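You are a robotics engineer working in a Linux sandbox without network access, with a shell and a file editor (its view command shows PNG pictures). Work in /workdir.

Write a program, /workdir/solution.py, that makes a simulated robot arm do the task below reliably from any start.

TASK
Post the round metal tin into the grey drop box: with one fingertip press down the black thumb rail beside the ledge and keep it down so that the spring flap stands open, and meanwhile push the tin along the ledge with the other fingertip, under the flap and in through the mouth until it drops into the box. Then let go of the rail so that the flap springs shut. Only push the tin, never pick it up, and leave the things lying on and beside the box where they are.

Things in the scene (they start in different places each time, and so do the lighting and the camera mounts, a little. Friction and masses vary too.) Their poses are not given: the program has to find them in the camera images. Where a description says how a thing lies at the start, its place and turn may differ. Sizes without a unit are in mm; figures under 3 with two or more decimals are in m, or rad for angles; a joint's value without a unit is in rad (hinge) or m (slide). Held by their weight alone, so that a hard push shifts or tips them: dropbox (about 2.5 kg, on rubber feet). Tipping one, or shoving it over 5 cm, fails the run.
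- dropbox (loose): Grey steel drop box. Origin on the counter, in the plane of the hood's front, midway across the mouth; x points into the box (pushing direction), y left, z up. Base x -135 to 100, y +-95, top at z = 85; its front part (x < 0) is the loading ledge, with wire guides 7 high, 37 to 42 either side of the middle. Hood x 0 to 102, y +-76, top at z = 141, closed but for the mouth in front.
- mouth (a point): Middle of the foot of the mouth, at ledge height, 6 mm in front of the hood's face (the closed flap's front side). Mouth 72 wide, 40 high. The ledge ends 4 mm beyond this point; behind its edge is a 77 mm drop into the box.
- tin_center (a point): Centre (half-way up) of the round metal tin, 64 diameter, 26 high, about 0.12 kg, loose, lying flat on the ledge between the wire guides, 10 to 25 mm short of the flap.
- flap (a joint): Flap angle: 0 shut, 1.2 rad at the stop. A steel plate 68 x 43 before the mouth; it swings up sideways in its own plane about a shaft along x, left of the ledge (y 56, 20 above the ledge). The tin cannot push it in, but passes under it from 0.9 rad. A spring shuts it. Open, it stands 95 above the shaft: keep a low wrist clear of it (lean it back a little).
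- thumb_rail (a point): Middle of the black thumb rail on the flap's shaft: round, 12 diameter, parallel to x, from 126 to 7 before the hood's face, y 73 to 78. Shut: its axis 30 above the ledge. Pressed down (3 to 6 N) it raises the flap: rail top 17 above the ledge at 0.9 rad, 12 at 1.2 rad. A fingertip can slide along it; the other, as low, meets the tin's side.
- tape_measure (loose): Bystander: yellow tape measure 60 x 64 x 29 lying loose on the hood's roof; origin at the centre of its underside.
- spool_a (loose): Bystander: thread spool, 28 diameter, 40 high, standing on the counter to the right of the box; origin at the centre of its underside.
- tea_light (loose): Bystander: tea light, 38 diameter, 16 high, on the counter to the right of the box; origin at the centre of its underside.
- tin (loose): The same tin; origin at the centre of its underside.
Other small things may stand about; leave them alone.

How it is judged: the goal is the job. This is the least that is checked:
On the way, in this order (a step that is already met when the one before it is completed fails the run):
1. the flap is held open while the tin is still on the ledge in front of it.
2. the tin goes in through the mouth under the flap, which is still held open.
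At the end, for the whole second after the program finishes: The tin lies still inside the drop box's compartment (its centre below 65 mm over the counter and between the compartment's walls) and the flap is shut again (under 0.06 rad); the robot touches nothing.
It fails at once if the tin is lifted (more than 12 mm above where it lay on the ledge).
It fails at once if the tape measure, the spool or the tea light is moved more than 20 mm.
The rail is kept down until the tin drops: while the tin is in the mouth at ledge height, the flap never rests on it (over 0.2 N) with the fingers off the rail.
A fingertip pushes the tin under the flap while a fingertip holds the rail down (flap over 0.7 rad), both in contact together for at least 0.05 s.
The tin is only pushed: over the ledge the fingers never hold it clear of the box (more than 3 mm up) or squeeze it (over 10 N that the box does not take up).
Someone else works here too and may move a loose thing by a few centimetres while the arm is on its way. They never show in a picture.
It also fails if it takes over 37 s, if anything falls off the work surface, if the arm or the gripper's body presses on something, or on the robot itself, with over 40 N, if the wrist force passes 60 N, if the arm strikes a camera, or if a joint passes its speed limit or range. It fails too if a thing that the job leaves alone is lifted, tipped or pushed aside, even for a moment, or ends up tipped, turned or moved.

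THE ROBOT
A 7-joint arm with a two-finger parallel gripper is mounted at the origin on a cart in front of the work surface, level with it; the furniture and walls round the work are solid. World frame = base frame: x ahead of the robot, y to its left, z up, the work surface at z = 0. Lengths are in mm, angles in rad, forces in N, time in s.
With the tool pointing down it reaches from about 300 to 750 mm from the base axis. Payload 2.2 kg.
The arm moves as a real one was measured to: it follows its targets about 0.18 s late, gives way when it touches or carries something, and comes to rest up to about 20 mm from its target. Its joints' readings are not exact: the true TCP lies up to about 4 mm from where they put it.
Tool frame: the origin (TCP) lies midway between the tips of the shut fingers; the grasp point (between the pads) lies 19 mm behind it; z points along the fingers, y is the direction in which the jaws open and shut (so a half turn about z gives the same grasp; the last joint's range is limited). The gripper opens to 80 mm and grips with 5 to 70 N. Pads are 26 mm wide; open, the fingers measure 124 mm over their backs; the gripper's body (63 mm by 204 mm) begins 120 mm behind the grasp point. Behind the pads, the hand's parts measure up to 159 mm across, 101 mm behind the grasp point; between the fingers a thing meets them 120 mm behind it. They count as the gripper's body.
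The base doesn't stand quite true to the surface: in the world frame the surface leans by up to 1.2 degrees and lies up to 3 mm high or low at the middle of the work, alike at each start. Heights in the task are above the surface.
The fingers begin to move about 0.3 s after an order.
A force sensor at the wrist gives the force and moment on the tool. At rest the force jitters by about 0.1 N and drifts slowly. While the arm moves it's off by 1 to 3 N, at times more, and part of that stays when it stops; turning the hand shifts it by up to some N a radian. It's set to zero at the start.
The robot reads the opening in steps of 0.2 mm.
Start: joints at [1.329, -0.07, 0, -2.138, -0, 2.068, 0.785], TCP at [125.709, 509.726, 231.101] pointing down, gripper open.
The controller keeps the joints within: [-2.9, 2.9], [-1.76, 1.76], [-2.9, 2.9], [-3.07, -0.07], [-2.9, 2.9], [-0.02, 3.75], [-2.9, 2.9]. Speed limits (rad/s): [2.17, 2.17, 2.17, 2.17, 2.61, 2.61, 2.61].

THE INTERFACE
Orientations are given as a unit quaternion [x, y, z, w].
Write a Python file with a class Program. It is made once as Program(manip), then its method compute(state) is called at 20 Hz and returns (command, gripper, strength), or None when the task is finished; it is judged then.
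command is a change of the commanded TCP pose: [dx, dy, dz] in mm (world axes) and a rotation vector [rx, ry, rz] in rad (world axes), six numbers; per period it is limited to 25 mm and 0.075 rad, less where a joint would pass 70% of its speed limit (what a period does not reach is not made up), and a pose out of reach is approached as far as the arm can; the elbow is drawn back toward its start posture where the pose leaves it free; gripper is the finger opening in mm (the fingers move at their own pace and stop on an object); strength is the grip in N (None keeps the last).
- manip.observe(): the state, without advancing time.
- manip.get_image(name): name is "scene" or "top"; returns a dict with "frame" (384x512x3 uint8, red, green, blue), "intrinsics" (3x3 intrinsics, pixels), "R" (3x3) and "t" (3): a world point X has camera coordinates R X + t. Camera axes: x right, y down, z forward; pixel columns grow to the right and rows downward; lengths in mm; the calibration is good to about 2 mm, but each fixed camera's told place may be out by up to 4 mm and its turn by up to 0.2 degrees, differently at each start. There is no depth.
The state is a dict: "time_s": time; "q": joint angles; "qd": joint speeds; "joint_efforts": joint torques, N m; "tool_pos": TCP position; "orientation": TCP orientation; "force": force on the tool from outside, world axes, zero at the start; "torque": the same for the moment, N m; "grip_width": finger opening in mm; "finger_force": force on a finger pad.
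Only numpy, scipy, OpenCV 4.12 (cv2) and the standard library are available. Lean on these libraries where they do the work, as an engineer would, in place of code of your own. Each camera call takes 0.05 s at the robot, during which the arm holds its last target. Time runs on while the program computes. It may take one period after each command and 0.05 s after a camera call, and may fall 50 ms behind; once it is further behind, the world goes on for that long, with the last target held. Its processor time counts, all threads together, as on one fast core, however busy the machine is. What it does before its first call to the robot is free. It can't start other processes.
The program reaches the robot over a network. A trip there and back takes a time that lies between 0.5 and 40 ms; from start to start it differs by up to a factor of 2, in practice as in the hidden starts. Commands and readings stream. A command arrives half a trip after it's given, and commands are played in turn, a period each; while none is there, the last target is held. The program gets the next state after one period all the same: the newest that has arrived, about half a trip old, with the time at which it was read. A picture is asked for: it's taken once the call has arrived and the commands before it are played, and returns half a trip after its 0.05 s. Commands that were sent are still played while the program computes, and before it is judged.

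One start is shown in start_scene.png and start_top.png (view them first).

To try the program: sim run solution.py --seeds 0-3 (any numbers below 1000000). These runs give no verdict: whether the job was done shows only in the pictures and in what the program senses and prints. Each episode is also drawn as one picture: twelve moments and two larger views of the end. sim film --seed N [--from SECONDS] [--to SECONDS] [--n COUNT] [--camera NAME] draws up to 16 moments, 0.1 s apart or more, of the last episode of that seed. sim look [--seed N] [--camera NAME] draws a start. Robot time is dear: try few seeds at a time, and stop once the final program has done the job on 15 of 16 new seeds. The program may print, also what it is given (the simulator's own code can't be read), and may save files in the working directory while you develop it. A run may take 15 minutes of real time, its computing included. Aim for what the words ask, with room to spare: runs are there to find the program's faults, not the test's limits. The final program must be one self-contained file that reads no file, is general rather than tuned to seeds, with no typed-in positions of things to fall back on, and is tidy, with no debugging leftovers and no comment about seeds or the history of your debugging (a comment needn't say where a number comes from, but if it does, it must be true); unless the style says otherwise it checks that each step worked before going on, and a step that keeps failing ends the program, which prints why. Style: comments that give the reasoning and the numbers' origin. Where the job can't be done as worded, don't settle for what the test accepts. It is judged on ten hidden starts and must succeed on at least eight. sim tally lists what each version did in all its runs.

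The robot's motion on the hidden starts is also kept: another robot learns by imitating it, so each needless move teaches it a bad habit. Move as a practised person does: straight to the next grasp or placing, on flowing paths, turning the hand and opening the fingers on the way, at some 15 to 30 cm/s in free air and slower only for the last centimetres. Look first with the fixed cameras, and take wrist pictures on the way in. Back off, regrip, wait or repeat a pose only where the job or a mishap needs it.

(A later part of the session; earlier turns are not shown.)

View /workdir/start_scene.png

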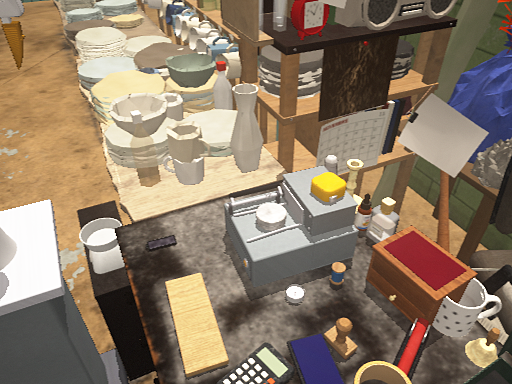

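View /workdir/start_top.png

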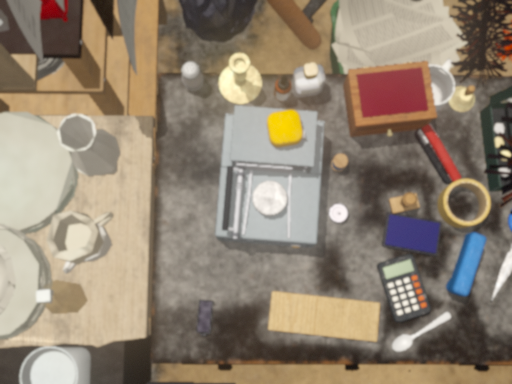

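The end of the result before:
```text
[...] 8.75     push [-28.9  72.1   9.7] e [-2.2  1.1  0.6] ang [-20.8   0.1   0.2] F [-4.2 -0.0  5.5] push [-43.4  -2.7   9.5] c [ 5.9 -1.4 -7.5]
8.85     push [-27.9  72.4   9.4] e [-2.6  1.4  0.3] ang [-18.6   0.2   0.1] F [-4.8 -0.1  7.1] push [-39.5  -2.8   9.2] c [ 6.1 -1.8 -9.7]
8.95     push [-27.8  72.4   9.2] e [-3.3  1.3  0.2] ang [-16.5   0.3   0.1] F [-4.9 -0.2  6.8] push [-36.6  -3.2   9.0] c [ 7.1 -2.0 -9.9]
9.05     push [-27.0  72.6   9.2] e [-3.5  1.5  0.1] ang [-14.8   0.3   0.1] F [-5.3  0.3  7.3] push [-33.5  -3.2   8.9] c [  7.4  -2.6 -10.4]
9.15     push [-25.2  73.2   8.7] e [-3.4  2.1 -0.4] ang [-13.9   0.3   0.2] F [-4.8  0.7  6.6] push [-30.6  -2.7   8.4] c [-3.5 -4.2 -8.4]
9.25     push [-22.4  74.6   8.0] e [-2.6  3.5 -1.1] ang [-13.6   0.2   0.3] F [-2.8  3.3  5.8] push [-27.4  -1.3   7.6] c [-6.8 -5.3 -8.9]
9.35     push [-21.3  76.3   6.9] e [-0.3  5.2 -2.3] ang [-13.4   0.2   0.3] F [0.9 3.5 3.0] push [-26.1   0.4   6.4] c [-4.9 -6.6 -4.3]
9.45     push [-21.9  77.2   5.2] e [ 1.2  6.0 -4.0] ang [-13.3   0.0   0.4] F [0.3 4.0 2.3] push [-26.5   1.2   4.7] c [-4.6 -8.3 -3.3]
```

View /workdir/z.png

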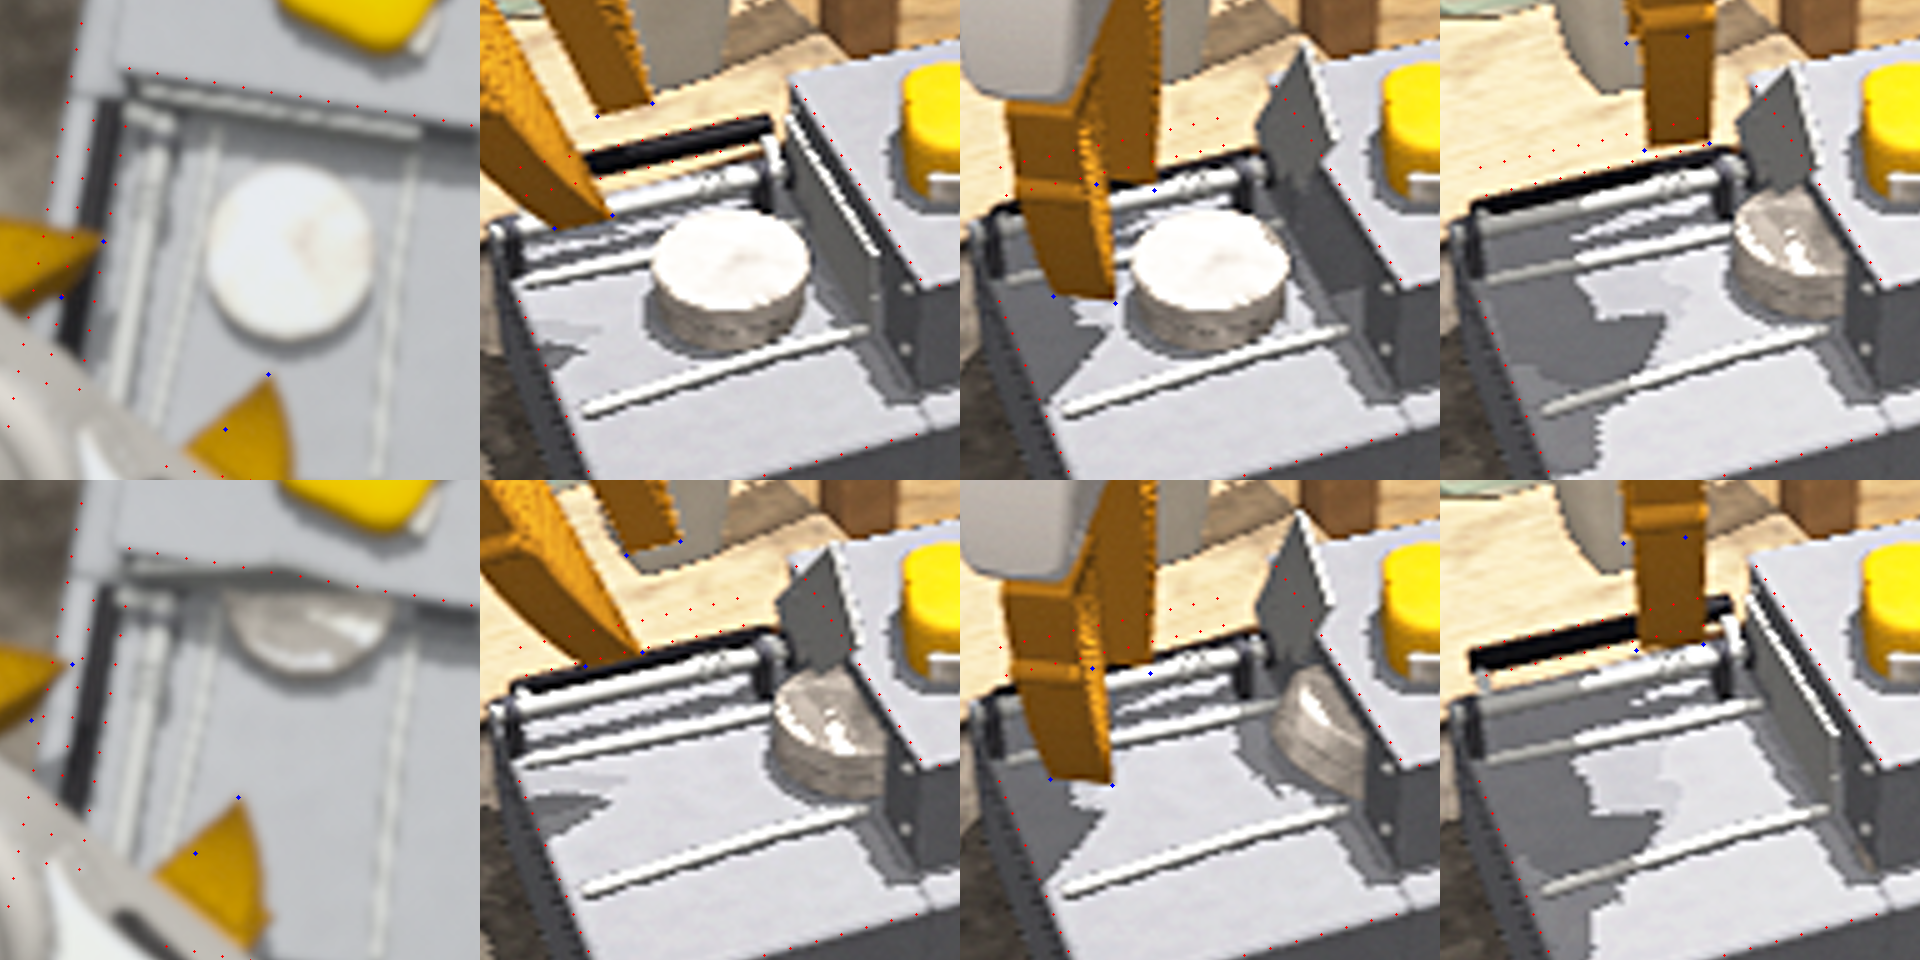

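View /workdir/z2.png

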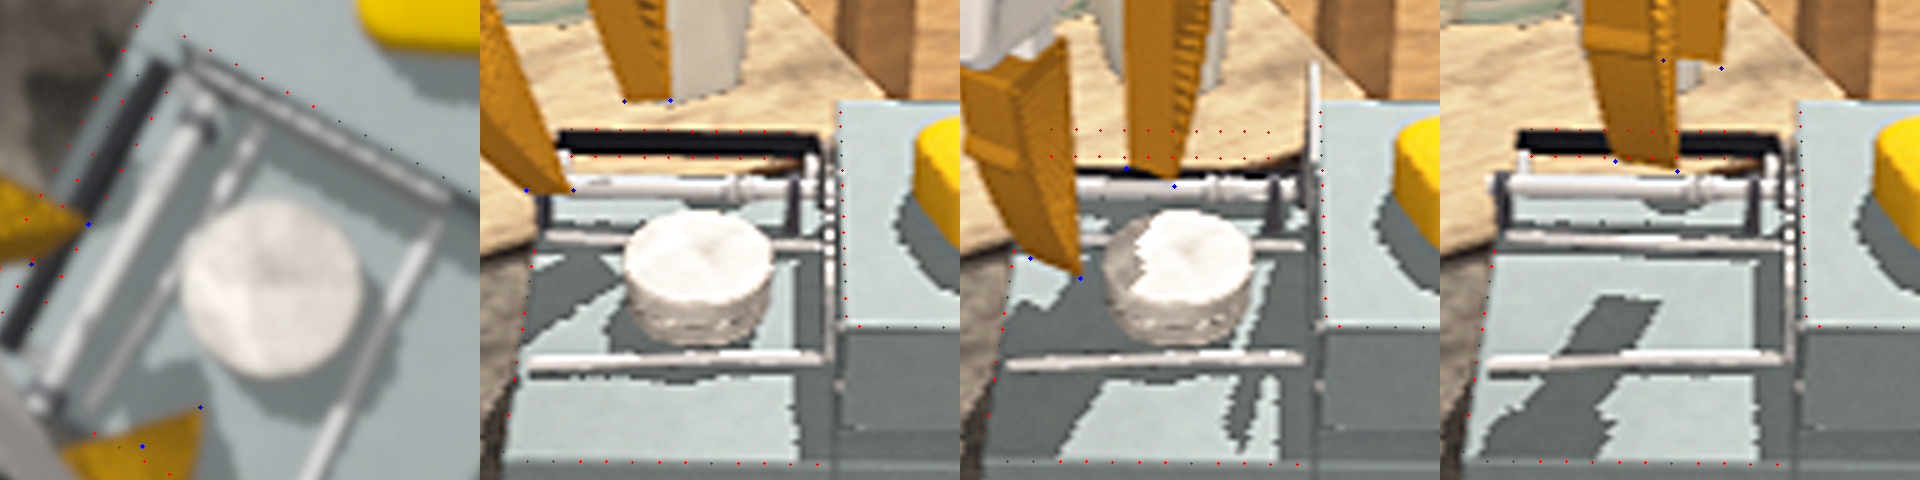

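```bash
cd /workdir && cat -n solution.py
```

```bash
cd /workdir && ls dev data | head -100; cat dev/harness.py; cat dev/sw2.py; cat dev/logtail.py; cat dev/show.py; cat dev/summ.py; sim tally
```

```text
     1	"""Post the tin into the drop box.
     2	
     3	The left fingertip presses the thumb rail down and slides along it, while the right one, a
     4	gripper's opening away and just as low, pushes the tin in under the open flap.
     5	
     6	Three things shape the program:
     7	* The fingers end in chisel edges about 1 mm thick, which would slip off the round rail if they
     8	  lay along it. So the hand is yawed, and the edge lies level and askew across the rail.
     9	* The cameras and the joint readings each err by more than the rail is wide across its top. So
    10	  the hand arrives leaning back, where both cameras see the fingertips, and the box is measured
    11	  again relative to them. That look also catches anything that was moved in the meantime.
    12	* The arm is soft and its joints rub. So every target is led by what a model of the arm says it
    13	  will give way, and a slow integrator takes out the rest.
    14	"""
    15	from collections import deque, namedtuple
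    16	
    17	import cv2
    18	import numpy as np
    19	from scipy.interpolate import CubicSpline
    20	from scipy.optimize import least_squares
    21	from scipy.spatial.transform import Rotation
    22	
    23	cv2.setNumThreads(1)
    24	
    25	DT = 0.05
    26	
    27	# The box, in its own frame (mm), from the task's description.
    28	LEDGE_Z = 85.0
    29	LEDGE_END_X = -2.0
    30	FLAP_X = -6.0
    31	ROOF_Z = 141.0
    32	TIN_RADIUS = 32.0
    33	TIN_TOP_Z = LEDGE_Z + 26.0
    34	RAIL_RADIUS = 6.0
    35	RAIL_X = (-126.0, -7.0)
    36	# The rail's stated heights fit an arm of 22 about the shaft. That puts its axis at
    37	# y = 75.6 when shut, 78 on the way down and 72.5 at the stop.
    38	RAIL_SHUT = np.array([0.0, 75.6, LEDGE_Z + 30.0])
    39	RAIL_TOP_SHUT = LEDGE_Z + 36.0
    40	RAIL_TOP_PASS = LEDGE_Z + 17.0      # the tin passes under the flap from here on
    41	RAIL_TOP_STOP = LEDGE_Z + 12.0
    42	
    43	# Edges of the box that each camera sees: two ends and a step toward the brighter side
    44	# (faces that look up are better lit than the box's walls and lighter than the counter).
    45	LEDGE_FRONT = ((-135, -90, LEDGE_Z), (-135, 35, LEDGE_Z), (1, 0, 0))
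    46	LEDGE_RIGHT = ((-130, -95, LEDGE_Z), (-5, -95, LEDGE_Z), (0, 1, 0))
    47	BASE_LEFT = ((-130, 95, LEDGE_Z), (95, 95, LEDGE_Z), (0, -1, 0))
    48	ROOF_FRONT = ((0, -70, ROOF_Z), (0, 70, ROOF_Z), (1, 0, 0))
    49	ROOF_BACK = ((102, -70, ROOF_Z), (102, 70, ROOF_Z), (-1, 0, 0))
    50	ROOF_RIGHT = ((5, -76, ROOF_Z), (97, -76, ROOF_Z), (0, 1, 0))
    51	BOX_EDGES = {"top": (LEDGE_FRONT, LEDGE_RIGHT, BASE_LEFT, ROOF_FRONT, ROOF_BACK),
    52	             "scene": (LEDGE_FRONT, LEDGE_RIGHT, ROOF_FRONT, ROOF_RIGHT)}
    53	
    54	# A finger is a wedge that ends in a chisel edge as wide as the pad. Its thickness at
    55	# several distances from that edge was measured in a close picture from the scene camera.
    56	PAD_HALF_WIDTH = 13.0
    57	FINGER_PROFILE = ((0.0, 1.0), (16.0, 10.5), (36.0, 20.8), (56.0, 28.3))
    58	
    59	# The arm's links (a, d, twist; m and rad, modified Denavit-Hartenberg) are those of a Franka
    60	# Panda, which reproduce the reported TCP pose. The other figures (SI units) were fitted to
    61	# recorded moves.
    62	LINKS = ((0, 0.333, 0), (0, 0, -np.pi / 2), (0, 0.316, np.pi / 2), (0.0825, 0, np.pi / 2),
    63	         (-0.0825, 0.384, -np.pi / 2), (0, 0, np.pi / 2), (0.088, 0, np.pi / 2))
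    64	FLANGE_LENGTH, TCP_LENGTH = 0.107, 0.3123
    65	TO_MM = np.array([1000.0] * 3 + [1.0] * 3)
    66	JOINT_STIFFNESS = np.array([47.0, 29.0, 90.0, 22.0, 38.0, 26.0, 8.0])
    67	JOINT_DAMPING = np.array([6.1, 6.7, 5.8, 4.4, 3.5, 2.2, 0.6])
    68	JOINT_FRICTION = np.array([0.6, 0.85, 0.8, 0.8, 0.8, 0.75, 0.43])
    69	JOINT_BIAS = np.array([-0.4, 1.5, 0.55, -0.55, -0.25, -0.05, -0.1])     # steady torque errors
    70	FLANGE_STIFFNESS = np.array([380.0] * 3 + [16.5] * 3)
    71	FLANGE_DAMPING = np.array([36.0] * 3 + [2.2] * 3)
    72	# Per period, the controller draws the elbow back by this share, which keeps some joints turning.
    73	ELBOW_PULL = 0.033 * np.array([0, 1, 1, 1, 1, 1, 0])
    74	EVEN_LAG = 0.13     # s: all joints are made to lag alike, so the tip stays on its path
    75	REVERSAL = 0.004    # rad of travel over which the friction lead builds up
    76	TRIM_RATE = 2.0     # 1/s: well damped with the quarter second that the arm takes to answer
    77	
    78	OPENING = 75.0      # puts the right fingertip on the tin's middle when the left is on the rail
    79	GRIP = 70.0         # holds that opening stiffly; nothing is ever between the fingers
    80	LOOK_LEAN = 0.38    # enough for the top camera to see the fingertips past the wrist
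    81	LOOK_Z = ROOF_Z + 8     # the tips stay above the hood, wherever the box may have been moved to
    82	# The yaw spreads the 26 mm edge over 13 mm across the rail. It also puts the left finger ahead,
    83	# so it must shrink for that finger to end 6 mm short of the flap. That is left to the last part
    84	# of the push, where the hand then pivots on the rail and friction keeps the finger in place.
    85	PRESS_YAW, END_YAW = -0.52, -0.23
    86	# Going down, the rail rolls under the finger and carries it outward until it is level with the
    87	# shaft, then back in. The press follows that, as the arm is too soft to resist. Sliding trials
    88	# put the middle of the pressed rail's top at about y = 71.
    89	PRESS_Y, ROLLED_Y, SLIDE_Y = 70.5, 73.5, 71.2
    90	TIN_GAP = 9.0                   # the right finger comes down this far behind the tin
    91	END_X = LEDGE_END_X + 5 - TIN_RADIUS    # leaves the tin's centre 5 mm past the ledge's end
    92	PRESS_Z = RAIL_TOP_STOP - 3     # aims through the stop, yet clear of the ledge if the rail is missed
    93	HOLD_FORCE = 8.0                # the rail needs up to 6 N; much more would drag the box along
    94	JAM_FORCE = 5.0                 # the tin itself slides with under 1 N
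    95	
    96	SWING_SPEED, PRESS_SPEED, PUSH_SPEED = 280.0, 24.0, 50.0
    97	# Half-way, the swing about the base is drawn in by 60 mm and lifted by 65. That carries the tips
    98	# at about 250 mm past the crockery on the next table, which stands up to 190 mm high there.
    99	SWING_BOW = np.array([-60.0, 0.0, 65.0])
   100	ATTEMPTS = 3
   101	
   102	Pose = namedtuple("Pose", "pos rot")
   103	
   104	
   105	class Failure(Exception):
   106	    """A step did not work; the message says why."""
   107	
   108	
   109	def place(pose, points):
   110	    return pose.rot.apply(points) + pose.pos
   111	
   112	
   113	def within(pose, points):
   114	    return pose.rot.inv().apply(points - pose.pos)
   115	
   116	
   117	def difference(a, b):
   118	    return np.r_[a.pos - b.pos, (a.rot * b.rot.inv()).as_rotvec()]
   119	
   120	
   121	def moved(pose, change):
   122	    return Pose(pose.pos + change[:3], Rotation.from_rotvec(change[3:]) * pose.rot)
   123	
   124	
   125	def turn(yaw):
   126	    return Rotation.from_rotvec([0.0, 0.0, yaw])
   127	
   128	
   129	def sample(image, pixels):
   130	    pixels = pixels.astype(np.float32)
   131	    return cv2.remap(image, pixels[..., 0], pixels[..., 1], cv2.INTER_LINEAR,
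   132	                     borderMode=cv2.BORDER_REPLICATE)
   133	
   134	
   135	def grid(first, second):
   136	    return np.stack(np.meshgrid(first, second, indexing="ij"), axis=-1)
   137	
   138	
   139	class View:
   140	    """One picture, its calibration, and the hand as it stood when it was taken."""
   141	
   142	    def __init__(self, name, shot, before, after):
   143	        self.name = name
   144	        self.rgb = shot["frame"].astype(np.float32)
   145	        self.grey = cv2.cvtColor(self.rgb, cv2.COLOR_RGB2GRAY)
   146	        # About 0.6 on the fingers, lit or shaded, and near 0 on the box and the counter.
   147	        self.orange = (self.rgb[..., 0] - self.rgb[..., 2]) / (self.rgb[..., 0] + 40)
   148	        rot, trans = np.asarray(shot["R"]), np.asarray(shot["t"])
   149	        self.matrix = np.asarray(shot["intrinsics"]) @ np.c_[rot, trans]
   150	        self.eye = -rot.T @ trans
   151	        self.axis = rot[2]
   152	        self.hand = moved(hand_pose(before), difference(hand_pose(after), hand_pose(before)) / 2)
   153	        self.opening = after["grip_width"]
   154	        self.shift = np.zeros(2)    # correction to the told calibration, in pixels
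   155	
   156	    def project(self, points):
   157	        image = points @ self.matrix[:, :3].T + self.matrix[:, 3]
   158	        return image[..., :2] / image[..., 2:] + self.shift
   159	
   160	    def flatten(self, image, frame, xy, z):
   161	        """The picture as it lies on the plane at height z of a frame, at the points xy."""
   162	        points = np.c_[xy.reshape(-1, 2), np.full(xy.size // 2, z)]
   163	        return sample(image, self.project(place(frame, points)).reshape(xy.shape))
   164	
   165	
   166	def hand_pose(state):
   167	    return Pose(np.array(state["tool_pos"], float), Rotation.from_quat(state["orientation"]))
   168	
   169	
   170	def step_response(image, pixels, normals):
   171	    """How much the image rises across edges at `pixels` (edge, trial, 2), along their normals."""
   172	    across = 0.8 * normals[:, None]
   173	    return sample(image, pixels + across) - sample(image, pixels - across)
   174	
   175	
   176	def best_shift(image, pixels, normals, reach, full_step):
   177	    """The shift of an outline that lays it on the image's edges, and the share that then fits."""
   178	    shift = np.zeros(2)
   179	    for span, pitch in ((reach, 1.0), (1.0, 0.125)):
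   180	        steps = np.arange(-span, span + pitch / 2, pitch)
   181	        trials = shift + grid(steps, steps).reshape(-1, 2)
   182	        rise = step_response(image, pixels[:, None] + trials, normals)
   183	        score = np.tanh(np.maximum(rise, 0) / full_step).mean(axis=0)
   184	        shift = trials[score.argmax()]
   185	    return shift, score.max()
   186	
   187	
   188	def band_pass(image):
   189	    """Local contrast, saturated, so that neither the lighting nor bright clutter counts."""
   190	    return np.tanh((cv2.GaussianBlur(image, (0, 0), 0.7) - cv2.GaussianBlur(image, (0, 0), 3)) / 12)
   191	
   192	
   193	def search_box(top, centre, reach, yaws):
   194	    """Rough pose of the box: match a sketch of it from above at every place and yaw."""
   195	    cell, half, middle = 4.0, 40, np.array([-20.0, 0.0, 0.0])
   196	    span = np.arange(-half - reach // cell, half + reach // cell + 1) * cell
   197	    plan = band_pass(top.flatten(top.rgb.max(axis=2), Pose(centre, turn(0)), grid(span, span),
   198	                                 LEDGE_Z + 20))
   199	    side = np.arange(-half, half + 1) * cell
   200	    u, v = np.meshgrid(side, side, indexing="ij")
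   201	    found = []
   202	    for yaw in yaws:
   203	        x = u * np.cos(yaw) + v * np.sin(yaw) + middle[0]
   204	        y = v * np.cos(yaw) - u * np.sin(yaw)
   205	        sketch = np.full(x.shape, 120, np.float32)                          # counter
   206	        sketch[(x > -133) & (x < 100) & (abs(y) < 93)] = 175                # box
   207	        sketch[(x > -7) & (x < 1) & (abs(y) < 70)] = 130                    # hood's face
   208	        sketch[np.hypot(x + 55, y) < TIN_RADIUS] = 235                      # tin
   209	        sketch[(abs(y - RAIL_SHUT[1]) < RAIL_RADIUS) & (x > RAIL_X[0]) & (x < RAIL_X[1])] = 60
   210	        match = cv2.matchTemplate(plan, band_pass(sketch), cv2.TM_CCORR_NORMED)
   211	        _, score, _, (col, row) = cv2.minMaxLoc(match)
   212	        found.append((score, yaw, span[row + half], span[col + half]))
   213	    _, yaw, dx, dy = max(found)
   214	    return Pose(centre + [dx, dy, 0] - turn(yaw).apply(middle), turn(yaw))
   215	
   216	
   217	def rail_edges(view, box):
   218	    """The two sides of the shut rail as this camera sees them; the rail is the darker."""
   219	    sight = within(box, view.eye) - RAIL_SHUT
   220	    out = np.cross(sight, [1, 0, 0])
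   221	    out /= np.linalg.norm(out)
   222	    return tuple((RAIL_SHUT + RAIL_RADIUS * side + [RAIL_X[0] + 6, 0, 0],
   223	                  RAIL_SHUT + RAIL_RADIUS * side + [RAIL_X[1] - 10, 0, 0], side)
   224	                 for side in (out, -out))
   225	
   226	
   227	def outline(view, box, edges):
   228	    """Points every 5 mm along edges: in the box frame, in pixels, and their normals in pixels."""
   229	    parts = []
   230	    for start, end, bright in edges:
   231	        points = np.linspace(start, end, int(np.linalg.norm(np.subtract(end, start)) / 5))
   232	        pixels = view.project(place(box, points))
   233	        along = pixels[-1] - pixels[0]
   234	        normal = np.array([-along[1], along[0]]) / np.linalg.norm(along)
   235	        normal *= np.sign((view.project(place(box, points[0] + bright)) - pixels[0]) @ normal)
   236	        parts.append((points, pixels, np.tile(normal, (len(points), 1))))
   237	    return [np.concatenate(part) for part in zip(*parts)]
   238	
   239	
   240	def fit_box(views, rough, shift_errors):
   241	    """Fit the box's pose to its edges in all views.
   242	
   243	    Each camera may keep a shift of about `shift_errors` pixels. Returns the pose and the least
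   244	    share, over the views, of outline points that lie on an edge.
   245	    """
   246	    def pose_of(p):
   247	        return Pose(rough.pos + p[:3], Rotation.from_rotvec(p[3:6] / 100) * rough.rot)
   248	
   249	    edges = [BOX_EDGES[view.name] + rail_edges(view, rough) for view in views]
   250	    params = np.zeros(6 + 2 * len(views))
   251	    for i, view in enumerate(views):
   252	        _, pixels, normals = outline(view, rough, edges[i])
   253	        params[6 + 2 * i:8 + 2 * i], _ = best_shift(view.grey, pixels, normals, 10, 20.0)
   254	
   255	    def misses(p):
   256	        return [((view.project(place(pose_of(p), points)) + p[6 + 2 * i:8 + 2 * i]) * normals)
   257	                .sum(axis=1) - seen for i, (view, points, normals, seen, _) in enumerate(matches)]
   258	
   259	    def residuals(p):
   260	        # The edge terms are softened by hand, as the priors must stay quadratic. The counter
   261	        # leans by at most 0.021 rad, hence the prior on the tilt (in hundredths of a rad).
   262	        miss = np.concatenate(misses(p)) / 0.5
   263	        return np.r_[np.sign(miss) * np.sqrt(np.log1p(miss ** 2)), p[3:5] / 0.7,
   264	                     p[6:] / np.repeat(shift_errors, 2)]
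   265	
   266	    for reach in (3.0, 2.0):
   267	        matches = []
   268	        for i, view in enumerate(views):
   269	            points, pixels, normals = outline(view, pose_of(params), edges[i])
   270	            offsets = np.arange(-reach, reach + 0.01, 0.125)
   271	            pixels = pixels + params[6 + 2 * i:8 + 2 * i]
   272	            rise = step_response(cv2.GaussianBlur(view.grey, (0, 0), 0.6),
< truncated lines 273-357 >
...and
   358	        self.recent = deque([hand] * 8, maxlen=8)
   359	        self.trim = np.zeros(6)
   360	        self.rubbing = np.zeros(7)      # the way each joint last turned, from -1 to 1
   361	
   362	    def catch_up(self):
   363	        """The arm has had time to reach the last goal."""
   364	        self.recent.extend([self.goal] * self.recent.maxlen)
   365	
   366	    def error(self, hand):
   367	        """Where the hand should be by now (the goals of 4 to 8 periods ago) less where it is."""
   368	        return np.mean([difference(goal, hand) for goal in list(self.recent)[:5]], axis=0)
   369	
   370	    def command(self, goal, q, error, load):
   371	        """The change of target that leads to `goal` against the wrench `load` (N, N m)."""
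   372	        flange, tcp = jacobians(q)
   373	        pull = ELBOW_PULL * (self.start_q - q)
   374	        travel = pull + np.linalg.pinv(tcp) @ (difference(goal, self.goal) / TO_MM - tcp @ pull)
   375	        self.rubbing = np.clip(self.rubbing + travel / REVERSAL, -1, 1)
   376	        stiffness = np.diag(JOINT_STIFFNESS) + flange.T @ (FLANGE_STIFFNESS[:, None] * flange)
   377	        damping = np.diag(JOINT_DAMPING) + flange.T @ (FLANGE_DAMPING[:, None] * flange)
   378	        torque = (JOINT_FRICTION * self.rubbing + (damping - EVEN_LAG * stiffness) @ travel / DT
   379	                  - JOINT_BIAS - tcp.T @ load)
   380	        lead = TO_MM * (tcp @ np.linalg.solve(stiffness, torque))
   381	        self.trim += TRIM_RATE * DT * error
   382	        change = difference(moved(goal, lead + self.trim), self.target)
   383	        # Stay inside the robot's limits per period, so that its target and ours remain the same.
   384	        change /= max(1, np.linalg.norm(change[:3]) / 18, np.linalg.norm(change[3:]) / 0.06)
   385	        self.target = moved(self.target, change)
   386	        self.goal = goal
   387	        self.recent.append(goal)
   388	        return change
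   389	
   390	
   391	RAIL_TIP = np.array([0.0, -OPENING / 2, 0.0])           # middle of the left edge, tool frame
   392	PUSH_TIP = np.array([PAD_HALF_WIDTH, OPENING / 2, 0.0])  # front corner of the right edge
   393	
   394	
   395	def working_pose(box, push_x, rail_y, z, yaw, lean=0.0):
   396	    """The hand's pose from the pushing tip's x, the rail tip's y and their height (box frame)."""
   397	    rot = Rotation.from_euler("ZYX", [yaw, -lean, np.pi])
   398	    tcp = [push_x - rot.apply(PUSH_TIP)[0], rail_y - rot.apply(RAIL_TIP)[1], z]
   399	    return Pose(place(box, tcp), box.rot * rot)
   400	
   401	
   402	def track_y(z):
   403	    """Where across the rail the left fingertip belongs when it is at height z."""
   404	    return np.interp(z, [PRESS_Z, LEDGE_Z + 22, RAIL_TOP_SHUT], [SLIDE_Y, ROLLED_Y, PRESS_Y])
   405	
   406	
   407	class Program:
   408	    def __init__(self, manip):
   409	        self.manip = manip
   410	        self.steps = self.run()
   411	        self.state = self.hand = self.servo = None
   412	        self.box = None
   413	        self.start_x = None     # where the pushing tip comes down, behind the tin
   414	        self.pushed = False
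   415	        self.force_zero = np.zeros(3)
   416	        self.force = np.zeros(3)    # smoothed, in the box frame
   417	        self.scene_shift = np.zeros(2)
   418	
   419	    def compute(self, state):
   420	        self.state, self.hand = state, hand_pose(state)
   421	        return next(self.steps, None)
   422	
   423	    def run(self):
   424	        self.servo = Servo(self.hand, self.state["q"])
   425	        try:
   426	            self.find_box()
   427	        except Failure as failure:
   428	            print("Stopped:", failure)
   429	            return
   430	        yield from self.swing_in()
   431	        for attempt in range(1, ATTEMPTS + 1):
   432	            try:
   433	                yield from self.settle()
   434	                self.measure_at_hand()
   435	                yield from self.line_up()
   436	                yield from self.press()
   437	                self.check_open()
   438	                yield from self.push()
   439	                yield from self.let_go()
   440	                self.check_posted()
   441	                print("The tin is in the box and the flap is shut.")
   442	                return
   443	            except Failure as failure:
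   444	                print(f"Attempt {attempt} failed: {failure}")
   445	            yield from self.back_off()
   446	        print(f"Stopped: {ATTEMPTS} attempts failed.")
   447	
   448	    # Looking
   449	
   450	    def look(self, name):
   451	        before = self.manip.observe()
   452	        shot = self.manip.get_image(name)
   453	        self.state = self.manip.observe()
   454	        self.hand = hand_pose(self.state)
   455	        return View(name, shot, before, self.state)
   456	
   457	    def locate(self, views, rough, shift_errors):
   458	        box, share = fit_box(views, rough, shift_errors)
   459	        if share < 0.5:
   460	            raise Failure("the box's outline was not found")
   461	        self.box = box
   462	        tin, share = find_tin(views[0], box)
   463	        if share > 0.55:
   464	            self.start_x = tin[0] - TIN_RADIUS - TIN_GAP
   465	        elif not self.pushed:   # a tin left half-way in is hidden, but the old start is behind it
   466	            raise Failure("the tin was not seen on the ledge")
   467	
   468	    def find_box(self):
   469	        """Search the top camera's field for the box, turned any way that the arm could serve."""
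   470	        top, scene = self.look("top"), self.look("scene")
   471	        centre = top.eye - top.axis * top.eye[2] / top.axis[2]
   472	        rough = search_box(top, centre, 320, np.radians(np.arange(-64, 65, 4)))
   473	        self.locate([top, scene], rough, [2.0, 1.5])    # the cameras' stated errors, in pixels
   474	
   475	    def measure_at_hand(self):
   476	        """Measure box and tin again, with both cameras set true by the fingertips."""
   477	        views = [self.look("top"), self.look("scene")]
   478	        self.servo.catch_up()
   479	        for view in views:
   480	            view.shift, share = fingertip_shift(view)
   481	            if share < 0.25:
   482	                raise Failure(f"the {view.name} camera does not see the fingertips")
   483	        yaw = self.box.rot.as_euler("ZYX")[0]
   484	        rough = search_box(views[0], self.box.pos, 90, yaw + np.radians(np.arange(-21, 22, 3)))
   485	        self.locate(views, rough, [0.1, 0.1])
   486	        self.scene_shift = views[1].shift
   487	
   488	    def scene(self):
   489	        view = self.look("scene")
   490	        view.shift = self.scene_shift
   491	        return view
   492	
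   493	    def check_open(self):
   494	        """A finger that rubs past the side of the rail feels much like one that presses it."""
   495	        if rail_is_up(self.scene(), self.box) > 0.8:
   496	            raise Failure("the fingertip missed the rail")
   497	
   498	    def check_posted(self):
   499	        """With the flap shut and the ledge bare, the tin can only be in the box."""
   500	        view = self.scene()
   501	        if rail_is_up(view, self.box) < 0.6:
   502	            raise Failure("the flap has not shut")
   503	        if find_tin(view, self.box)[1] > 0.6:   # shadows on the bare ledge score up to 0.45
   504	            raise Failure("the tin is still on the ledge")
   505	
   506	    # Moving
   507	
   508	    def tip(self, point):
   509	        return within(self.box, place(self.hand, point))
   510	
   511	    def look_pose(self):
   512	        return working_pose(self.box, self.start_x, PRESS_Y, LOOK_Z, PRESS_YAW, LOOK_LEAN)
   513	
   514	    def step(self, goal, trim=0.0):
   515	        """One period in free air; `trim` is the share of the error that the integrator gets."""
   516	        error = trim * self.servo.error(self.hand)
   517	        return self.servo.command(goal, self.state["q"], error, np.zeros(6)), OPENING, GRIP
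   518	
   519	    def step_on_rail(self, goal, preload, sliding=0.0):
   520	        """One period of bearing on the rail, with no more than the holding force."""
   521	        felt = self.box.rot.inv().apply(self.state["force"] - self.force_zero)
   522	        self.force += 0.5 * (felt - self.force)
   523	        error = self.servo.error(self.hand)
   524	        # The arm gives about 2 mm per N here, so a force error is worth about that in height.
   525	        error[2] = max(0.6 * error[2], 1.5 * (self.force[2] - HOLD_FORCE))
   526	        # Lean into the forces felt, though only in part, or they would feed on themselves.
   527	        load = self.box.rot.apply([sliding * min(0.5 * self.force[0] - 1.5, 0), 0.3 * self.force[1],
   528	                                   min(max(self.force[2], preload), HOLD_FORCE - 1)])
   529	        moment = np.cross(self.hand.rot.apply(RAIL_TIP) / 1000, load)
   530	        return self.servo.command(goal, self.state["q"], error, np.r_[load, moment]), OPENING, GRIP
   531	
   532	    def glide(self, end, duration):
   533	        start = self.servo.goal
   534	        for share in ease(duration, duration / 2):
   535	            yield self.step(moved(start, share * difference(end, start)))
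   536	
   537	    def swing_in(self):
   538	        """One sweep about the base, turning the hand on the way, to just above the ledge."""
   539	        start, end = self.servo.goal, self.look_pose()
   540	        first, last = (np.array([np.hypot(x, y), np.arctan2(y, x), z])
   541	                       for x, y, z in (start.pos, end.pos))
   542	        u = np.linspace(0, 1, 60)[:, None]
   543	        radius, bearing, z = (first + u * (last - first) + 4 * u * (1 - u) * SWING_BOW).T
   544	        path = np.c_[radius * np.cos(bearing), radius * np.sin(bearing), z]
   545	        length = np.r_[0, np.cumsum(np.linalg.norm(np.diff(path, axis=0), axis=1))]
   546	        curve = CubicSpline(length / length[-1], path)
   547	        ramp = 0.8
   548	        for share in ease(length[-1] / SWING_SPEED + ramp, ramp):
   549	            yield self.step(Pose(curve(share), moved(start, share * difference(end, start)).rot))
   550	
   551	    def settle(self):
   552	        """Let the hand slow to 20 mm/s, at which pictures and joint readings agree to 0.5 mm."""
   553	        for _ in range(20):
   554	            tcp = jacobians(self.state["q"])[1]
   555	            if np.linalg.norm(tcp[:3] @ self.state["qd"]) < 0.02:
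   556	                return
   557	            yield self.step(self.servo.goal)
   558	
   559	    def line_up(self):
   560	        """Stand the hand upright while sinking to just above the rail."""
   561	        start = self.servo.goal
   562	        end = working_pose(self.box, self.start_x, PRESS_Y, RAIL_TOP_SHUT + 5, PRESS_YAW)
   563	        forces = deque(maxlen=5)
   564	        for share in ease(1.3, 0.5):
   565	            forces.append(self.state["force"])
   566	            yield self.step(moved(start, share * difference(end, start)), trim=0.6)
   567	        for _ in range(40):
   568	            forces.append(self.state["force"])
   569	            miss = self.tip(RAIL_TIP) - within(self.box, place(end, RAIL_TIP))
   570	            if abs(miss[0]) < 4 and abs(miss[1]) < 1.5 and miss[2] < 6:
   571	                self.force_zero, self.force = np.mean(forces, axis=0), np.zeros(3)
   572	                return
   573	            yield self.step(end, trim=1.0)
   574	        raise Failure("the fingertip would not line up over the rail")
   575	
   576	    def press(self):
   577	        """Press the rail down until the flap is open wider than the tin needs."""
   578	        z = within(self.box, self.servo.goal.pos)[2]
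   579	        for _ in range(70):
   580	            z = max(z - PRESS_SPEED * DT, PRESS_Z)
   581	            yield self.step_on_rail(working_pose(self.box, self.start_x, track_y(z), z, PRESS_YAW),
   582	                                    preload=np.clip(RAIL_TOP_SHUT - z, 0, 3.5))
   583	            if self.tip(RAIL_TIP)[2] < RAIL_TOP_PASS - 1.5:
   584	                return
   585	        raise Failure("the rail would not go down")
   586	
   587	    def push(self):
   588	        """Slide along the rail, keeping it on its stop, until the tin is over the ledge's end."""
   589	        x, z = self.start_x, within(self.box, self.servo.goal.pos)[2]
   590	        speed, unloaded, self.pushed = 0.0, 0, True
   591	        for period in range(100):
   592	            ahead = END_X - self.tip(PUSH_TIP)[0]
   593	            if ahead < 3:       # the arm runs on by about this much
   594	                break
   595	            # The rail pushes back with 3 N or more. Once the tin is under the flap, though,
   596	            # lifting off on a doubtful reading would do more harm than pushing on.
   597	            unloaded = unloaded + 1 if np.linalg.norm(self.force) < 1.3 else 0
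   598	            if unloaded > 3 and END_X - ahead + 2 * TIN_RADIUS < FLAP_X:
   599	                raise Failure("the fingertip slipped off the rail")
   600	            # The rail's friction coefficient was measured at about 1; anything well beyond is a jam.
   601	            if -self.force[0] > 1.3 * np.linalg.norm(self.force[1:]) + JAM_FORCE:
   602	                raise Failure("the tin jammed")
   603	            speed = min(speed + 8, PUSH_SPEED, 15 + 1.2 * ahead)
   604	            x += speed * DT
   605	            z = max(z - PRESS_SPEED * DT, PRESS_Z)
   606	            done = min((x - self.start_x) / (END_X - self.start_x), 1)
   607	            yaw = PRESS_YAW + (END_YAW - PRESS_YAW) * done ** 3
   608	            yield self.step_on_rail(working_pose(self.box, x, track_y(z), z, yaw), preload=3.5,
   609	                                    sliding=min((period + 1) / 4, 1))
   610	        else:
   611	            raise Failure("the push did not reach the mouth")
   612	        # The arm needs 0.2 s to stop, and the tin about as long again to tip and fall clear.
   613	        for _ in range(8):
   614	            yield self.step_on_rail(working_pose(self.box, END_X, SLIDE_Y, PRESS_Z, END_YAW), 3.5)
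   615	
   616	    def let_go(self):
   617	        """Rise off the rail, drawing back from the flap as it comes down."""
   618	        yield from self.glide(working_pose(self.box, END_X - 25, SLIDE_Y, LOOK_Z + 10, END_YAW), 1.0)
   619	        yield from self.settle()
   620	
   621	    def back_off(self):
   622	        """After a mishap: straight up from whatever is touched, then back to where we look."""
   623	        here = self.servo.goal
   624	        rise = LOOK_Z - within(self.box, here.pos)[2]
   625	        if rise > 10:
   626	            yield from self.glide(Pose(here.pos + [0, 0, rise], here.rot), 0.8)
   627	        yield from self.glide(self.look_pose(), 1.2)
```

```text
data:
arm.npy
arm2.npy
ex1.pkl
g1799214291786_950.pkl
g1799214291923_947.pkl
g1799214291987_948.pkl
g1799214293384_946.pkl
g1799214297538_981.pkl
g1799214297886_978.pkl
g1799214297923_983.pkl
g1799214300088_987.pkl
g1799214304653_1011.pkl
g1799214304674_1014.pkl
g1799214305132_1017.pkl
g1799214307558_1021.pkl
probe.pkl
probe1.pkl
run_1799215694_1815.pkl
run_1799216001_2003.pkl
run_1799216001_2005.pkl
run_1799216003_2007.pkl
run_1799216073_2101.pkl
run_1799216265_2279.pkl
run_1799216346_2364.pkl
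run_1799216348_2368.pkl
run_1799216352_2370.pkl
run_1799216367_2369.pkl
run_1799216368_2398.pkl
run_1799216373_2401.pkl

dev:
arm.py
chk.py
chk2.py
consts.py
core.py
ex1.py
exp.py
extra.py
extra2.py
extra3.py
fing.py
fo.py
fo2.py
grab.py
harness.py
id.py
id2.py
id3.py
id4.py
jd.py
kin.py
logged.py
logtail.py
mont.py
motion.py
offsim.py
ov.py
ov2.py
pl.py
post.py
probe.py
probe_tail.py
seq.py
show.py
summ.py
sw2.py
sweep.py
t1.py
v1.py
vis0.py
vis1.py
import sys; sys.path.insert(0,'dev')
from offsim import *
from scipy.spatial import ConvexHull
class Sim2(Sim):
    th=0.;om=0.;ft=np.zeros(3)
    def step(s,c):
        s.p=s.p+np.array(c[:3])/1000;s.R=Rot.from_rotvec(c[3:]).as_matrix()@s.R
        s.qt=s.qt[1:]+[ik2(s.qt[-1],s.p,s.R)];x=s.x
        p,R,J,M,g,Jf=kin(s.q,True);M=M+x[26]*np.eye(7);q0=s.q.copy()
        K=np.diag(s.Kq)+Jf.T@(np.repeat(x[21:23],3)[:,None]*Jf);D=np.diag(s.Dq)+Jf.T@(np.repeat(x[23:25],3)[:,None]*Jf)
        B=s.box.rot.as_matrix();C=[R@np.array([a,-s.w/2-t,-b])/1000 for a,t,b in((13,0,20),(13,0,0),(-13,0,0),(-13,1,0),(-13,12,20))]
        C=np.array(C);Jc=np.array([B.T@(J[:3]+np.cross(J[3:].T,r).T) for r in C])*1000;P0=((p+C)*1000-s.box.pos)@B-[0,0,85]
        near=P0[1:3,2].min()<45 and abs(P0[1,1]-75)<30
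        n=50 if near else 10;h=.05/n;Fs=0
        for j in range(n):
            u=5+(j+.5)/n-1-s.delay/.05;i=int(np.floor(u));tq=s.qt[i]+(u-i)*(s.qt[i+1]-s.qt[i])
            tau=np.zeros(7);F=np.zeros(3);tr=0
            if near:
                P=P0+Jc@(s.q-q0);ph=.472-s.th;c=np.array([56+22*np.cos(ph),20+22*np.sin(ph)])
                a=P[:-1,1:];d=P[1:,1:]-a;t=np.clip(((c-a)*d).sum(1)/((d*d).sum(1)+1e-9),0,1);cp=a+t[:,None]*d;dist=np.hypot(*(cp-c).T);k=dist.argmin()
                if dist[k]<6:
                    nr=np.r_[0,(cp[k]-c)/dist[k]];Jk=Jc[k]*(1-t[k])+Jc[k+1]*t[k];r=cp[k]-[56,20];jr=np.array([0,r[1],-r[0]])
                    v=Jk@s.v-jr*s.om;N=max(0,(6-dist[k])*6-.05*v@nr)
                    ft=s.ft-h*15*v;ft=ft-nr*(ft@nr);m=np.linalg.norm(ft)
                    if m>s.mu*N: ft*=s.mu*N/m
                    s.ft=ft;F=N*nr+ft;tau=Jk.T@F/1000;tr=-F@jr/1000
                else: s.ft=np.zeros(3)
                lz=P[1:3,2].argmin()+1
                if P[lz,2]<0: tau=tau+Jc[lz,2]*-P[lz,2]*20/1000;F=F+[0,0,-P[lz,2]*20]
            if near or s.th>0:
                spring=np.interp(s.th,[0,1.2],[s.rail[0]*.0196,s.rail[1]*.0164])+max(0,s.th-1.2)*1.5+min(0,s.th)*10
                s.om=(s.om*3e-4+h*(tr-spring))/(3e-4+h*(.004+(.03 if s.th<0 or s.th>1.2 else 0))) if near else 0;s.th=s.th+h*s.om if near else 0
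            rhs=M@s.v+h*(K@(tq-s.q)+s.b+tau);vv=s.v
            for it in range(2 if near else 4): vv=np.linalg.solve(M+h*D+h*np.diag(s.f/np.sqrt(vv**2+.002**2)),rhs)
            s.v=vv;s.q=s.q+h*vv;Fs=.8*Fs+.2*F
        s.F=B@Fs;s.t+=.05
def load_prog(sub=(),**kw):
    src=open('solution.py').read()
    for a,b in sub:
        assert a in src,a
        src=src.replace(a,b)
    g={};exec(src,g);g.update(kw);return g
def episode(g,seed,verbose=False,ey=0.,**kw):
    rng=np.random.default_rng(seed);Pose=g['Pose']
    box=Pose(np.array([rng.uniform(600,650),rng.uniform(-320,-160),-5]),Rot.from_euler('z',rng.uniform(-.5,-.05)))
    if seed==0: box=Pose(np.array([629,-167,-2.]),Rot.from_euler('z',-.08));kw=dict(lat=0,scale=1,fs=1,rail=(3,3.2),mu=.6)
    sim=Sim2(box,seed=seed,**dict(dict(lat=rng.uniform(-.01,.01),scale=rng.uniform(.9,1.1),fs=rng.uniform(.85,1.15),rail=np.array([.85,1])*rng.uniform(3,6),mu=rng.uniform(.35,.8)),**kw))
    x0=rng.uniform(-104,-89);fails=[]
    class P(g['Program']):
        def find_box(s): s.box=Pose(box.pos+rng.normal(0,2.5,3),box.rot);s.start_x=x0
        def measure_at_hand(s):
            for i in range(5): sim.step(np.zeros(6))
            s.servo.catch_up();s.state=sim.state();s.hand=g['hand_pose'](s.state)
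            s.box=Pose(box.pos+box.rot.apply([0,ey,0]),box.rot)
        def check_posted(s): pass
        def confirm_drop(s): return True
    g['print']=lambda *a: fails.append(a[0]) if 'fail' in a[0] else None
    p=P(None);L=[]
    while True:
        st=sim.state();c=p.compute(st)
        if c is None or fails: break
        tag=p.steps.gi_yieldfrom.gi_code.co_name
        tip=p.tip(g['RAIL_TIP'])-[0,0,85];e=box.rot.inv().apply(p.servo.error(p.hand).reshape(2,3));px=p.tip(g['PUSH_TIP'])[0]
        L.append((tag,sim.t,*tip,px,sim.th,*box.rot.inv().apply(sim.F),-e[0,1]))
        if verbose and (tag!='swing_in' or len(L)%8==0) and len(L)%2==0: print('%.2f %8s'%(sim.t,tag),tip,'e',-e[0],np.degrees(-e[1]),'F',box.rot.inv().apply(sim.F),'th %.2f px %.1f'%(sim.th,px),'c',box.rot.inv().apply(p.servo.target.pos-p.servo.goal.pos))
        sim.step(c[0])
    if fails:
        if verbose: print(fails)
        return None
    T=np.array([l[0] for l in L]);A=np.array([l[1:] for l in L]);pu=A[(T=='push')];pr=A[T=='press'];cr=pu[pu[:,4]>-72]
    return dict(tline=(T=='line_up').sum()*.05,tpress=len(pr)*.05,T=A[-1,0],xpr=np.abs(pr[:,4]-x0).max(),epr=(pr[:,9].min(),pr[:,9].max()),epu=(pu[:,9].min(),pu[:,9].max()),ecr=(cr[:,9].min(),cr[:,9].max()),th=cr[:,5].min(),Fz=(cr[:,8].min(),pu[:,8].max()),Fx=pu[:,6].min(),xe=(pu[-4,4],A[:,4].max()))
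def fmt(r): return ' '.join('%s %s'%(k,np.round(v,2 if k=='th' else 1)) for k,v in r.items())
np.set_printoptions(precision=1,suppress=True,linewidth=200,floatmode='fixed')
if __name__=='__main__':
    print(fmt(episode(load_prog(),0,True)))
from sweep import *
sweep([{},dict(ROLLED_Y=71),dict(ROLLED_Y=75,SLIDE_Y=72.5),dict(TRIM_RATE=1.5)],n=8)
sweep([{}],(-5,-4,-3,3,4,5,6),n=8)


import pickle as _pk, time as _t, os as _os
_P = Program
class Program(_P):
    def __init__(s, m):
        super().__init__(m); s._log = []; s._ims = []; s._boxes = []
    def look(s, name):
        v = super().look(name); s._ims.append((name, v.rgb.astype(np.uint8), v.matrix, v.eye, v.axis, v.hand.pos, v.hand.rot.as_quat(), v.opening, s.state['time_s'])); s._views = getattr(s, '_views', []) + [v]; return v
    def locate(s, views, rough, e):
        pre = [v.shift.copy() for v in views]
        try: super().locate(views, rough, e)
        finally:
            if s.box is not None:
                s._boxes.append((s.box.pos, s.box.rot.as_quat()))
                print('box', s.box.pos.round(1), s.box.rot.as_euler('ZYX', degrees=True).round(1), 'pre', np.round(pre, 1).tolist(), 'post', np.round([v.shift for v in views], 1).tolist(), 'x0', s.start_x)
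    def compute(s, st):
        c = super().compute(st)
        g = s.steps; tag = ''
        while getattr(g, 'gi_yieldfrom', None) is not None and not tag: g = g.gi_yieldfrom; tag = g.gi_code.co_name
        if c is None:
            print(getattr(s, 'checks', ''))
            f = '/workdir/data/run_%d_%d.pkl' % (_t.time(), _os.getpid()); print(f)
            _pk.dump(dict(log=s._log, ims=s._ims, boxes=s._boxes, shifts=[v.shift for v in s._views]), open(f, 'wb'))
        else:
            s._log.append((st, tag, np.r_[s.servo.goal.pos, s.servo.goal.rot.as_quat()], np.r_[s.servo.target.pos, s.servo.target.rot.as_quat()], s.servo.error(s.hand), s.force_zero.copy(), len(s._boxes) - 1))
        return c
import sys,pickle,glob; sys.path.insert(0,'/workdir')
from solution import *
np.set_printoptions(precision=1,suppress=True,linewidth=220,floatmode='fixed')
def rows(f):
    d=pickle.load(open(f,'rb'));R=[]
    for st,tag,g,t,e,f0,bi in d['log']:
        box=Pose(d['boxes'][bi][0],Rotation.from_quat(d['boxes'][bi][1]));h=hand_pose(st);B=box.rot.inv()
        R.append(dict(t=st['time_s'],tag=tag,tip=within(box,place(h,RAIL_TIP))-[0,0,85],push=within(box,place(h,PUSH_TIP))-[0,0,85],e=-B.apply(e[:3]),ang=(B*h.rot*Rotation.from_euler('x',np.pi)).as_euler('ZYX',degrees=True),F=B.apply(st['force']-f0),c=B.apply(t[:3]-g[:3])))
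    return d,R
if __name__=='__main__':
    d,R=rows(sys.argv[1] if len(sys.argv)>1 else sorted(glob.glob('data/run_*'))[-1])
    for i,r in enumerate(R):
        if i%(6 if r['tag']=='swing_in' else 2)==0: print('%.2f %8s'%(r['t'],r['tag']),r['tip'],'e',r['e'],'ang',r['ang'],'F',r['F'],'push',r['push'],'c',r['c'])
from show import *
from post import mk
n=int(sys.argv[1])
for f in sorted(glob.glob('data/run_*'))[-n:]:
    d,R=rows(f);g=lambda tag,k:np.array([r[k] for r in R if r['tag']==tag]);box=Pose(d['boxes'][-1][0],Rotation.from_quat(d['boxes'][-1][1]))
    P=g('push','tip');cr=g('push','push')[:,0]>-72;F=g('push','F');o=[]
    for im in d['ims'][4:]:
        v=mk(im);v.shift=d['shifts'][3];o.append((round(float(rail_is_up(v,box)),2),round(float(find_tin(v,box)[1]),2)))
    mv=[]
    for im in (d['ims'][3],d['ims'][-1]):
        v=mk(im);v.shift=d['shifts'][3];_,p,nn=outline(v,box,BOX_EDGES['scene']);mv.append(best_shift(cv2.GaussianBlur(v.grey,(0,0),.8),p,nn,3,60.)[0])
    sc=[round(float(fingertip_shift(mk(im))[1]),2) for im in d['ims'][2:4]]
    print(f[-9:],box.pos,'y',P[:,1].min().round(1),P[:,1].max().round(1),'z',P[cr,2].min().round(1),P[cr,2].max().round(1),'xend',g('push','push')[-1,0].round(1),'Fx',F[:,0].min().round(1),'Fy',F[cr,1].min().round(1),F[cr,1].max().round(1),'Fz',F[cr,2].min().round(1),F[:,2].max().round(1),o,'boxmove px',mv[1]-mv[0],sc)
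version 1, dev/grab.py: 12 runs, on seeds 0-11; peak wrist force 0 N, highest fall 0 mm, largest shift of a thing to be left alone 0 mm
version 2, dev/ex1.py: 1 runs, on seeds 0; peak wrist force 2 N, highest fall 0 mm, largest shift of a thing to be left alone 0 mm
version 3, dev/probe.py: 1 runs, on seeds 1; peak wrist force 34 N, highest fall 0 mm, largest shift of a thing to be left alone 113 mm
version 4, dev/logged.py: 1 runs, on seeds 1; peak wrist force 10 N, highest fall 22 mm, largest shift of a thing to be left alone 0 mm
version 5, dev/logged.py: 3 runs, on seeds 2-4; peak wrist force 6 N, highest fall 19 mm, largest shift of a thing to be left alone 0 mm
version 6, dev/exp.py: 1 runs, on seeds 3; peak wrist force 13 N, highest fall 0 mm, largest shift of a thing to be left alone 0 mm
version 7, dev/exp.py: 1 runs, on seeds 5; peak wrist force 1 N, highest fall 0 mm, largest shift of a thing to be left alone 0 mm
version 8, dev/logged.py: 6 runs, on seeds 6-11; peak wrist force 18 N, highest fall 26 mm, largest shift of a thing to be left alone 0 mm
The program as it stands hasn't run.
```

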